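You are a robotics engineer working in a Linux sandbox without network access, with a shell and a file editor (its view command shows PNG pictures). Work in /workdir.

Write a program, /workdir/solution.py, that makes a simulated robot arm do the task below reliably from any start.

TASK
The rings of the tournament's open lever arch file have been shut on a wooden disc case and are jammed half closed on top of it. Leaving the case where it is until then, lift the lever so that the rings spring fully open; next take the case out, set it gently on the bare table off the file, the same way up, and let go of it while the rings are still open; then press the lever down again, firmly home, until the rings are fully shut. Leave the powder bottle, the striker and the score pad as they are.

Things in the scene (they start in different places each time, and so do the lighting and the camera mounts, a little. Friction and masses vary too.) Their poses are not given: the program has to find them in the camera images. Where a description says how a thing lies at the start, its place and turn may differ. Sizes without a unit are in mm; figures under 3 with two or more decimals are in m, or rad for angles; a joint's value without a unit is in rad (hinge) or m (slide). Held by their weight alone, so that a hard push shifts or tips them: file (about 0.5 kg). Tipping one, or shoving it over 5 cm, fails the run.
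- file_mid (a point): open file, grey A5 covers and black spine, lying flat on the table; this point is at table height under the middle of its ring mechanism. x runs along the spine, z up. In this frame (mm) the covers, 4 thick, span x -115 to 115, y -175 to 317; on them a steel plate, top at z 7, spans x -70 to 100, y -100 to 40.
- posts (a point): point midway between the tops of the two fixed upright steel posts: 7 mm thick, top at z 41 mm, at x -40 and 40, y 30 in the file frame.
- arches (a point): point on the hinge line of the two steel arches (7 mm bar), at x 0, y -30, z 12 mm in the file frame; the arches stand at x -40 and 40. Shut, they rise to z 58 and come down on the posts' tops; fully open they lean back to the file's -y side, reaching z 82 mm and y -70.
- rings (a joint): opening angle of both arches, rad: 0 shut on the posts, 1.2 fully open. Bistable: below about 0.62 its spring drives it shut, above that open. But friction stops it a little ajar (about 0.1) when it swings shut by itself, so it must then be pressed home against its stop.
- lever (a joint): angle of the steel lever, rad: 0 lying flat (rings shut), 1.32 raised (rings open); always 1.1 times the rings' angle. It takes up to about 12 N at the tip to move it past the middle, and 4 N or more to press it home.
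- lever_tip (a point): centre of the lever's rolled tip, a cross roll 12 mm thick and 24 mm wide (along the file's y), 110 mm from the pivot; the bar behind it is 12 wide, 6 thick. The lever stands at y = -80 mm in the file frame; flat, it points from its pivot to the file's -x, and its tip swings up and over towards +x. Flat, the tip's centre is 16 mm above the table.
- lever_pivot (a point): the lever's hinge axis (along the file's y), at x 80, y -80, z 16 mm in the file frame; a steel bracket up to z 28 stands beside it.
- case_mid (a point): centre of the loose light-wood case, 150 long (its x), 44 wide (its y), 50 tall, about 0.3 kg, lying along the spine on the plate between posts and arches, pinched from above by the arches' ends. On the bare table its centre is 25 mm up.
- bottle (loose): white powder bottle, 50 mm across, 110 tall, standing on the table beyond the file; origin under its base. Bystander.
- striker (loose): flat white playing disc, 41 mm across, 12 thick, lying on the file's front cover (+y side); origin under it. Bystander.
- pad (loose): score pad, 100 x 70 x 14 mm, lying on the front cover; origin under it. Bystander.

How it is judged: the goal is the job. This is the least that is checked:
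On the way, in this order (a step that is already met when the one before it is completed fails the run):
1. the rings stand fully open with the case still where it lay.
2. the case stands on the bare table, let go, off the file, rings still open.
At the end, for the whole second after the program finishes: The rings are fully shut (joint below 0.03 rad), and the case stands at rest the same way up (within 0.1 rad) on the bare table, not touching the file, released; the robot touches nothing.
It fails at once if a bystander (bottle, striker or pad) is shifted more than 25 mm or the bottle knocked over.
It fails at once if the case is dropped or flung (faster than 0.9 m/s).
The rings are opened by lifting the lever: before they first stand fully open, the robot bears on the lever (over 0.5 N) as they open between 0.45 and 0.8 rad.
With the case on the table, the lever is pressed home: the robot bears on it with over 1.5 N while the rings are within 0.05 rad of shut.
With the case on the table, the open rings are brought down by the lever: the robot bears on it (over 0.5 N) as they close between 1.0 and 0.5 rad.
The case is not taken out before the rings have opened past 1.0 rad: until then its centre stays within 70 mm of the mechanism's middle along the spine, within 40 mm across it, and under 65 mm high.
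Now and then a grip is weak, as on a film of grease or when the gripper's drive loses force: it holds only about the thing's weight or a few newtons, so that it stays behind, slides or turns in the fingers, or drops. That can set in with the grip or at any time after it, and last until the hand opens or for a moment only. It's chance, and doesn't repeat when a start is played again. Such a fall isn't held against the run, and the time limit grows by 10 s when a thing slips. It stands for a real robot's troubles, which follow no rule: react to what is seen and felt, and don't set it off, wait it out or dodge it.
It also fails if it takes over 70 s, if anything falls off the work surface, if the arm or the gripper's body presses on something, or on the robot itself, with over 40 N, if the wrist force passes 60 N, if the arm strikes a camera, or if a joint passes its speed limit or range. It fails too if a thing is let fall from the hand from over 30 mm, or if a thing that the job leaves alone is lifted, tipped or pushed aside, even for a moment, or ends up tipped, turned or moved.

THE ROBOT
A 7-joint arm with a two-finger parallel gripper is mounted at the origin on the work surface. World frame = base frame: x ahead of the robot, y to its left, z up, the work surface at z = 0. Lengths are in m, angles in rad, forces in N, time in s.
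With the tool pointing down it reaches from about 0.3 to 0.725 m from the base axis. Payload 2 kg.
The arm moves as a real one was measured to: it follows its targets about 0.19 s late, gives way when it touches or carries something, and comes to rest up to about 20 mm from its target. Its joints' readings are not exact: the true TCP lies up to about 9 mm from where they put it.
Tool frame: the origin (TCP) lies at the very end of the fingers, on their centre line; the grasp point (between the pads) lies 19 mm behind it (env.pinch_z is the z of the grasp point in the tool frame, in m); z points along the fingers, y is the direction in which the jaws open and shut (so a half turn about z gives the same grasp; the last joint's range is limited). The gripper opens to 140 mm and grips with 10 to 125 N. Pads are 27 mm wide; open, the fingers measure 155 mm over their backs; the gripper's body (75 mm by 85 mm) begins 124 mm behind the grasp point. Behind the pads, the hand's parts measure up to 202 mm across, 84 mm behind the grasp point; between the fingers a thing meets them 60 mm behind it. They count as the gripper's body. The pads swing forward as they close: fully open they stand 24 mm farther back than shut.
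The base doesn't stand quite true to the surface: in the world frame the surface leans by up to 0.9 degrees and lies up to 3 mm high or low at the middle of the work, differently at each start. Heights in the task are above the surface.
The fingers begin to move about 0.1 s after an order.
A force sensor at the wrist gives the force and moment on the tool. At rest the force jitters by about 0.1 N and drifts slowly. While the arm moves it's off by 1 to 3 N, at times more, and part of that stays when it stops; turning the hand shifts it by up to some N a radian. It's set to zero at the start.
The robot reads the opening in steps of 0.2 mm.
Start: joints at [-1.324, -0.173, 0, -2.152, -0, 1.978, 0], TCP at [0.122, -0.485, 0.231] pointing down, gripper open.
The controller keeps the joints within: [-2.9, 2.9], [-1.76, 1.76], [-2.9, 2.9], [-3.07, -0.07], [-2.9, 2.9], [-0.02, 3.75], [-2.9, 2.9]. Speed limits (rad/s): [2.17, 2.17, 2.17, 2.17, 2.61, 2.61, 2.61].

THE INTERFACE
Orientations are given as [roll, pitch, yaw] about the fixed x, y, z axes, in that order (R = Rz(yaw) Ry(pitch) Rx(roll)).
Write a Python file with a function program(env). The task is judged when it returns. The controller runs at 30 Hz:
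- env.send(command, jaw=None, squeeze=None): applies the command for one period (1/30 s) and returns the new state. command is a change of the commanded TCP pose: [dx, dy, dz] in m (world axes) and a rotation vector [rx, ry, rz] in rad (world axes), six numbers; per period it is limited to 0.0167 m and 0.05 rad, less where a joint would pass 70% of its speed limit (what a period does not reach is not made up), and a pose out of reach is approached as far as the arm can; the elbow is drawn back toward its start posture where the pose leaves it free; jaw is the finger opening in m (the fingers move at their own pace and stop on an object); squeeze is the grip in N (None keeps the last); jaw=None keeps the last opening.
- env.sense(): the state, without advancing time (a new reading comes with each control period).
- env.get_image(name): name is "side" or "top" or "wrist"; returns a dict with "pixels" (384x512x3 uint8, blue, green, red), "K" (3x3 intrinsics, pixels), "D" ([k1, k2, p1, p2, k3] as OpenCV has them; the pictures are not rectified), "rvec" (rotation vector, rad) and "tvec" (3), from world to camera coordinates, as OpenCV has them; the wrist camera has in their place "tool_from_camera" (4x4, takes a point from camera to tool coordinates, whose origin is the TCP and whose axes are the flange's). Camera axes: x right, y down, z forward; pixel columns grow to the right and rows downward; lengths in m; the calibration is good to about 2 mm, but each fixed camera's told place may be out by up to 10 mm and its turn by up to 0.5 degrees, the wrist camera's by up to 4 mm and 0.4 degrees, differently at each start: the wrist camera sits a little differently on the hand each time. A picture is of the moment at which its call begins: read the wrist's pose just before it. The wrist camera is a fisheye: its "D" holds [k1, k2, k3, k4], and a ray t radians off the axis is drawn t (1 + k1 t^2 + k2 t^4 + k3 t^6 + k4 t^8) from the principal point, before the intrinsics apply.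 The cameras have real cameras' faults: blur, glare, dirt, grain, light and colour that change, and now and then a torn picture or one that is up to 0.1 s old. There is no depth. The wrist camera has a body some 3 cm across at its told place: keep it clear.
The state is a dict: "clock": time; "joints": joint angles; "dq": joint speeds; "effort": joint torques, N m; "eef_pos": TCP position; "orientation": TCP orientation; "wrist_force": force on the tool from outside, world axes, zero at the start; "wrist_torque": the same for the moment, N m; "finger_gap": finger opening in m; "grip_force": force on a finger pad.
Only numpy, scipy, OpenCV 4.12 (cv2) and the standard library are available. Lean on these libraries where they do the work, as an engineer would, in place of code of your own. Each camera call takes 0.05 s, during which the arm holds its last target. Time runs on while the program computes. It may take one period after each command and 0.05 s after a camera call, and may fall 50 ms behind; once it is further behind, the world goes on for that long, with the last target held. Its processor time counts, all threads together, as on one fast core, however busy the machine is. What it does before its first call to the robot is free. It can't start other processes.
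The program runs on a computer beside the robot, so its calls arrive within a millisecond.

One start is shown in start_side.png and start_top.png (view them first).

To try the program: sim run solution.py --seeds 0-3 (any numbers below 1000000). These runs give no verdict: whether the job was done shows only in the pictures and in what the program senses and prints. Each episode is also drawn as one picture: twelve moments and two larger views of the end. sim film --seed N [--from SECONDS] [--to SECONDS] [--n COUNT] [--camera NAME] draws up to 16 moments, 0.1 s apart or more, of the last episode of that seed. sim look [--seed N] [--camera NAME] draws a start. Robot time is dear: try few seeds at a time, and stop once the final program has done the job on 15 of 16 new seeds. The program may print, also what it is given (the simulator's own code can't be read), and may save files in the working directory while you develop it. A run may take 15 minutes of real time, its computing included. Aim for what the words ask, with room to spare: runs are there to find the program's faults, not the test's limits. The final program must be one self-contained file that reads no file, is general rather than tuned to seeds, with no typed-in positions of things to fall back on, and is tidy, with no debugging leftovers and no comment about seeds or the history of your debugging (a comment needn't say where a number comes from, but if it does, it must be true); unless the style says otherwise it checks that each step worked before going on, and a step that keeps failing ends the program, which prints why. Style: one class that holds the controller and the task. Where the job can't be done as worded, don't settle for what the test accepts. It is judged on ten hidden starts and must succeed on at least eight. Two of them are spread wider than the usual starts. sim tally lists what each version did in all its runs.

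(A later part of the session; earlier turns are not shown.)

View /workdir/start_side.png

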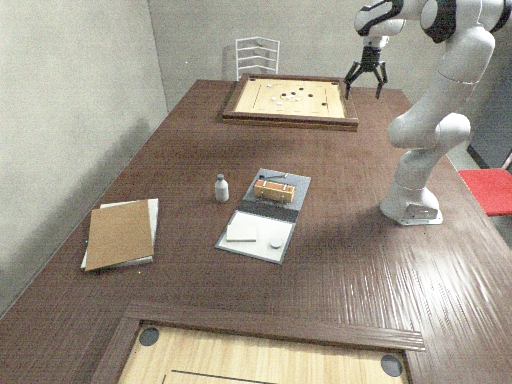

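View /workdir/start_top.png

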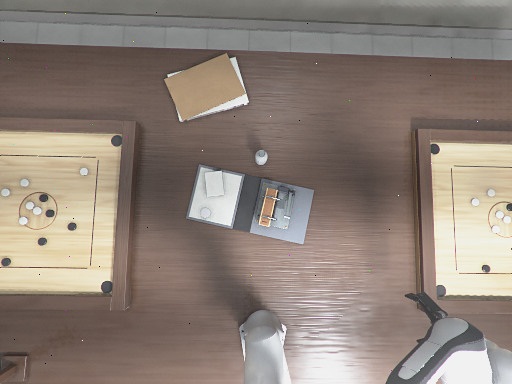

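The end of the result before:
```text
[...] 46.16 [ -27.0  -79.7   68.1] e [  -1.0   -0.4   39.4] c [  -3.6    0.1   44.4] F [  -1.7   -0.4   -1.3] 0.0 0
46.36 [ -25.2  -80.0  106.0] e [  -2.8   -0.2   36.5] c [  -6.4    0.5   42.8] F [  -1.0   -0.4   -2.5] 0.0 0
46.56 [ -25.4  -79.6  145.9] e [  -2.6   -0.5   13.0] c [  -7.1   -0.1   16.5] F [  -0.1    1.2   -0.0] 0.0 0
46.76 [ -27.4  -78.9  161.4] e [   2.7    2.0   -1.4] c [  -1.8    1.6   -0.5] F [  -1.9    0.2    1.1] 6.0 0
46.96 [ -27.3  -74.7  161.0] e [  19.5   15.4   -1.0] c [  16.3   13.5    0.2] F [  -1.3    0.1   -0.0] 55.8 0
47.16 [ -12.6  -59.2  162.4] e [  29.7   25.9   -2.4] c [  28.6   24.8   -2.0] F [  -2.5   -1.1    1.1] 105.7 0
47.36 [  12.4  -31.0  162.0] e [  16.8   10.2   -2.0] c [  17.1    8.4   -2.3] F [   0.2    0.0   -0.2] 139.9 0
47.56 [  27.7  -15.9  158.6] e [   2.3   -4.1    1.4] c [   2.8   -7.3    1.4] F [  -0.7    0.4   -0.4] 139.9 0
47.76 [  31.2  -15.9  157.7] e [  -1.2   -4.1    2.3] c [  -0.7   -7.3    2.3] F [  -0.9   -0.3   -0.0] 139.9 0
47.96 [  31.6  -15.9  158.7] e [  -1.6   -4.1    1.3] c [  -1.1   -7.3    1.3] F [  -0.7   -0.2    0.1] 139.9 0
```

View /workdir/pics/film_4_0.png

```bash
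cd /workdir; cat > dev/fc.py <<'E'
from lib import *
rows=[]
for sd in sys.argv[1:]:
    t,log,views,ev=load(sd);o=[]
    V=[v for v in views if v['cam']=='wrist' and v['gap']<.002]
    t.calibrate_camera([v['view'] for v in V]);sh=t.camera_shift;print(sd,sh*1e3)
    for v in V:
        w=v['view'];im=cv2.resize(v['pix'][190:222,230:262],None,fx=8,fy=8,interpolation=2)
        p=t.project(w,w.tcp,np.array([[-.0135,-.0075,-.035],[-.0135,-.0075,0],[-.0135,.0075,0],[-.0135,.0075,-.035]])-sh)
        cv2.polylines(im,[((p-[230,190]+.5)*8).astype('i')],False,(0,255,0));o.append(im)
    rows.append(np.hstack(o+[0*im]*(7-len(o))))
cv2.imwrite('dev/m.png',np.vstack(rows))
E
python3 dev/fc.py 0
```

View /workdir/dev/m.png

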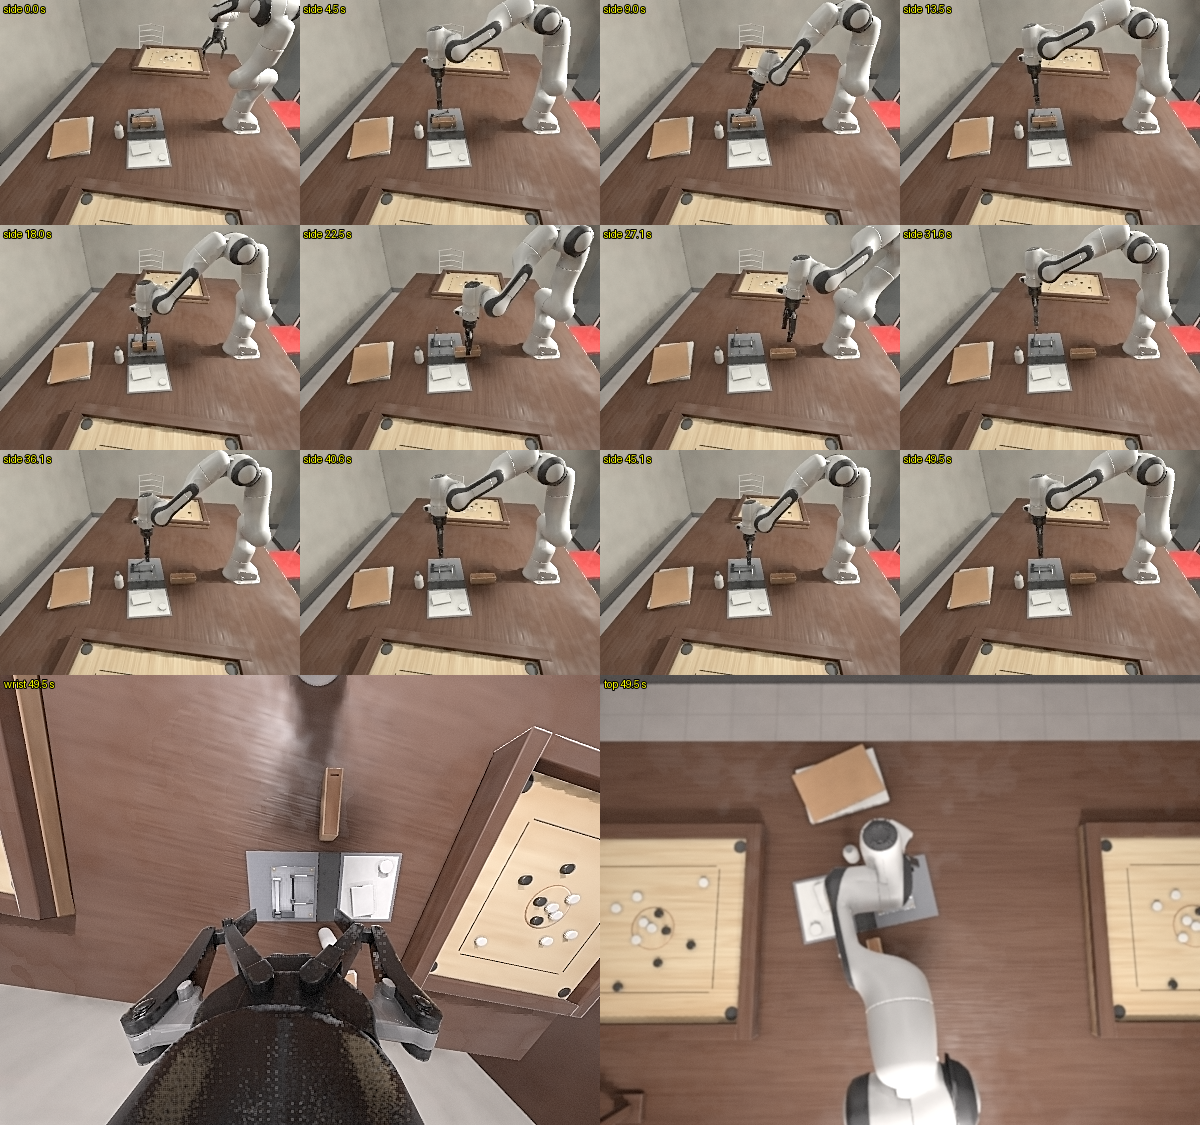

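```text
0 [-4.5  2.   0. ]
```

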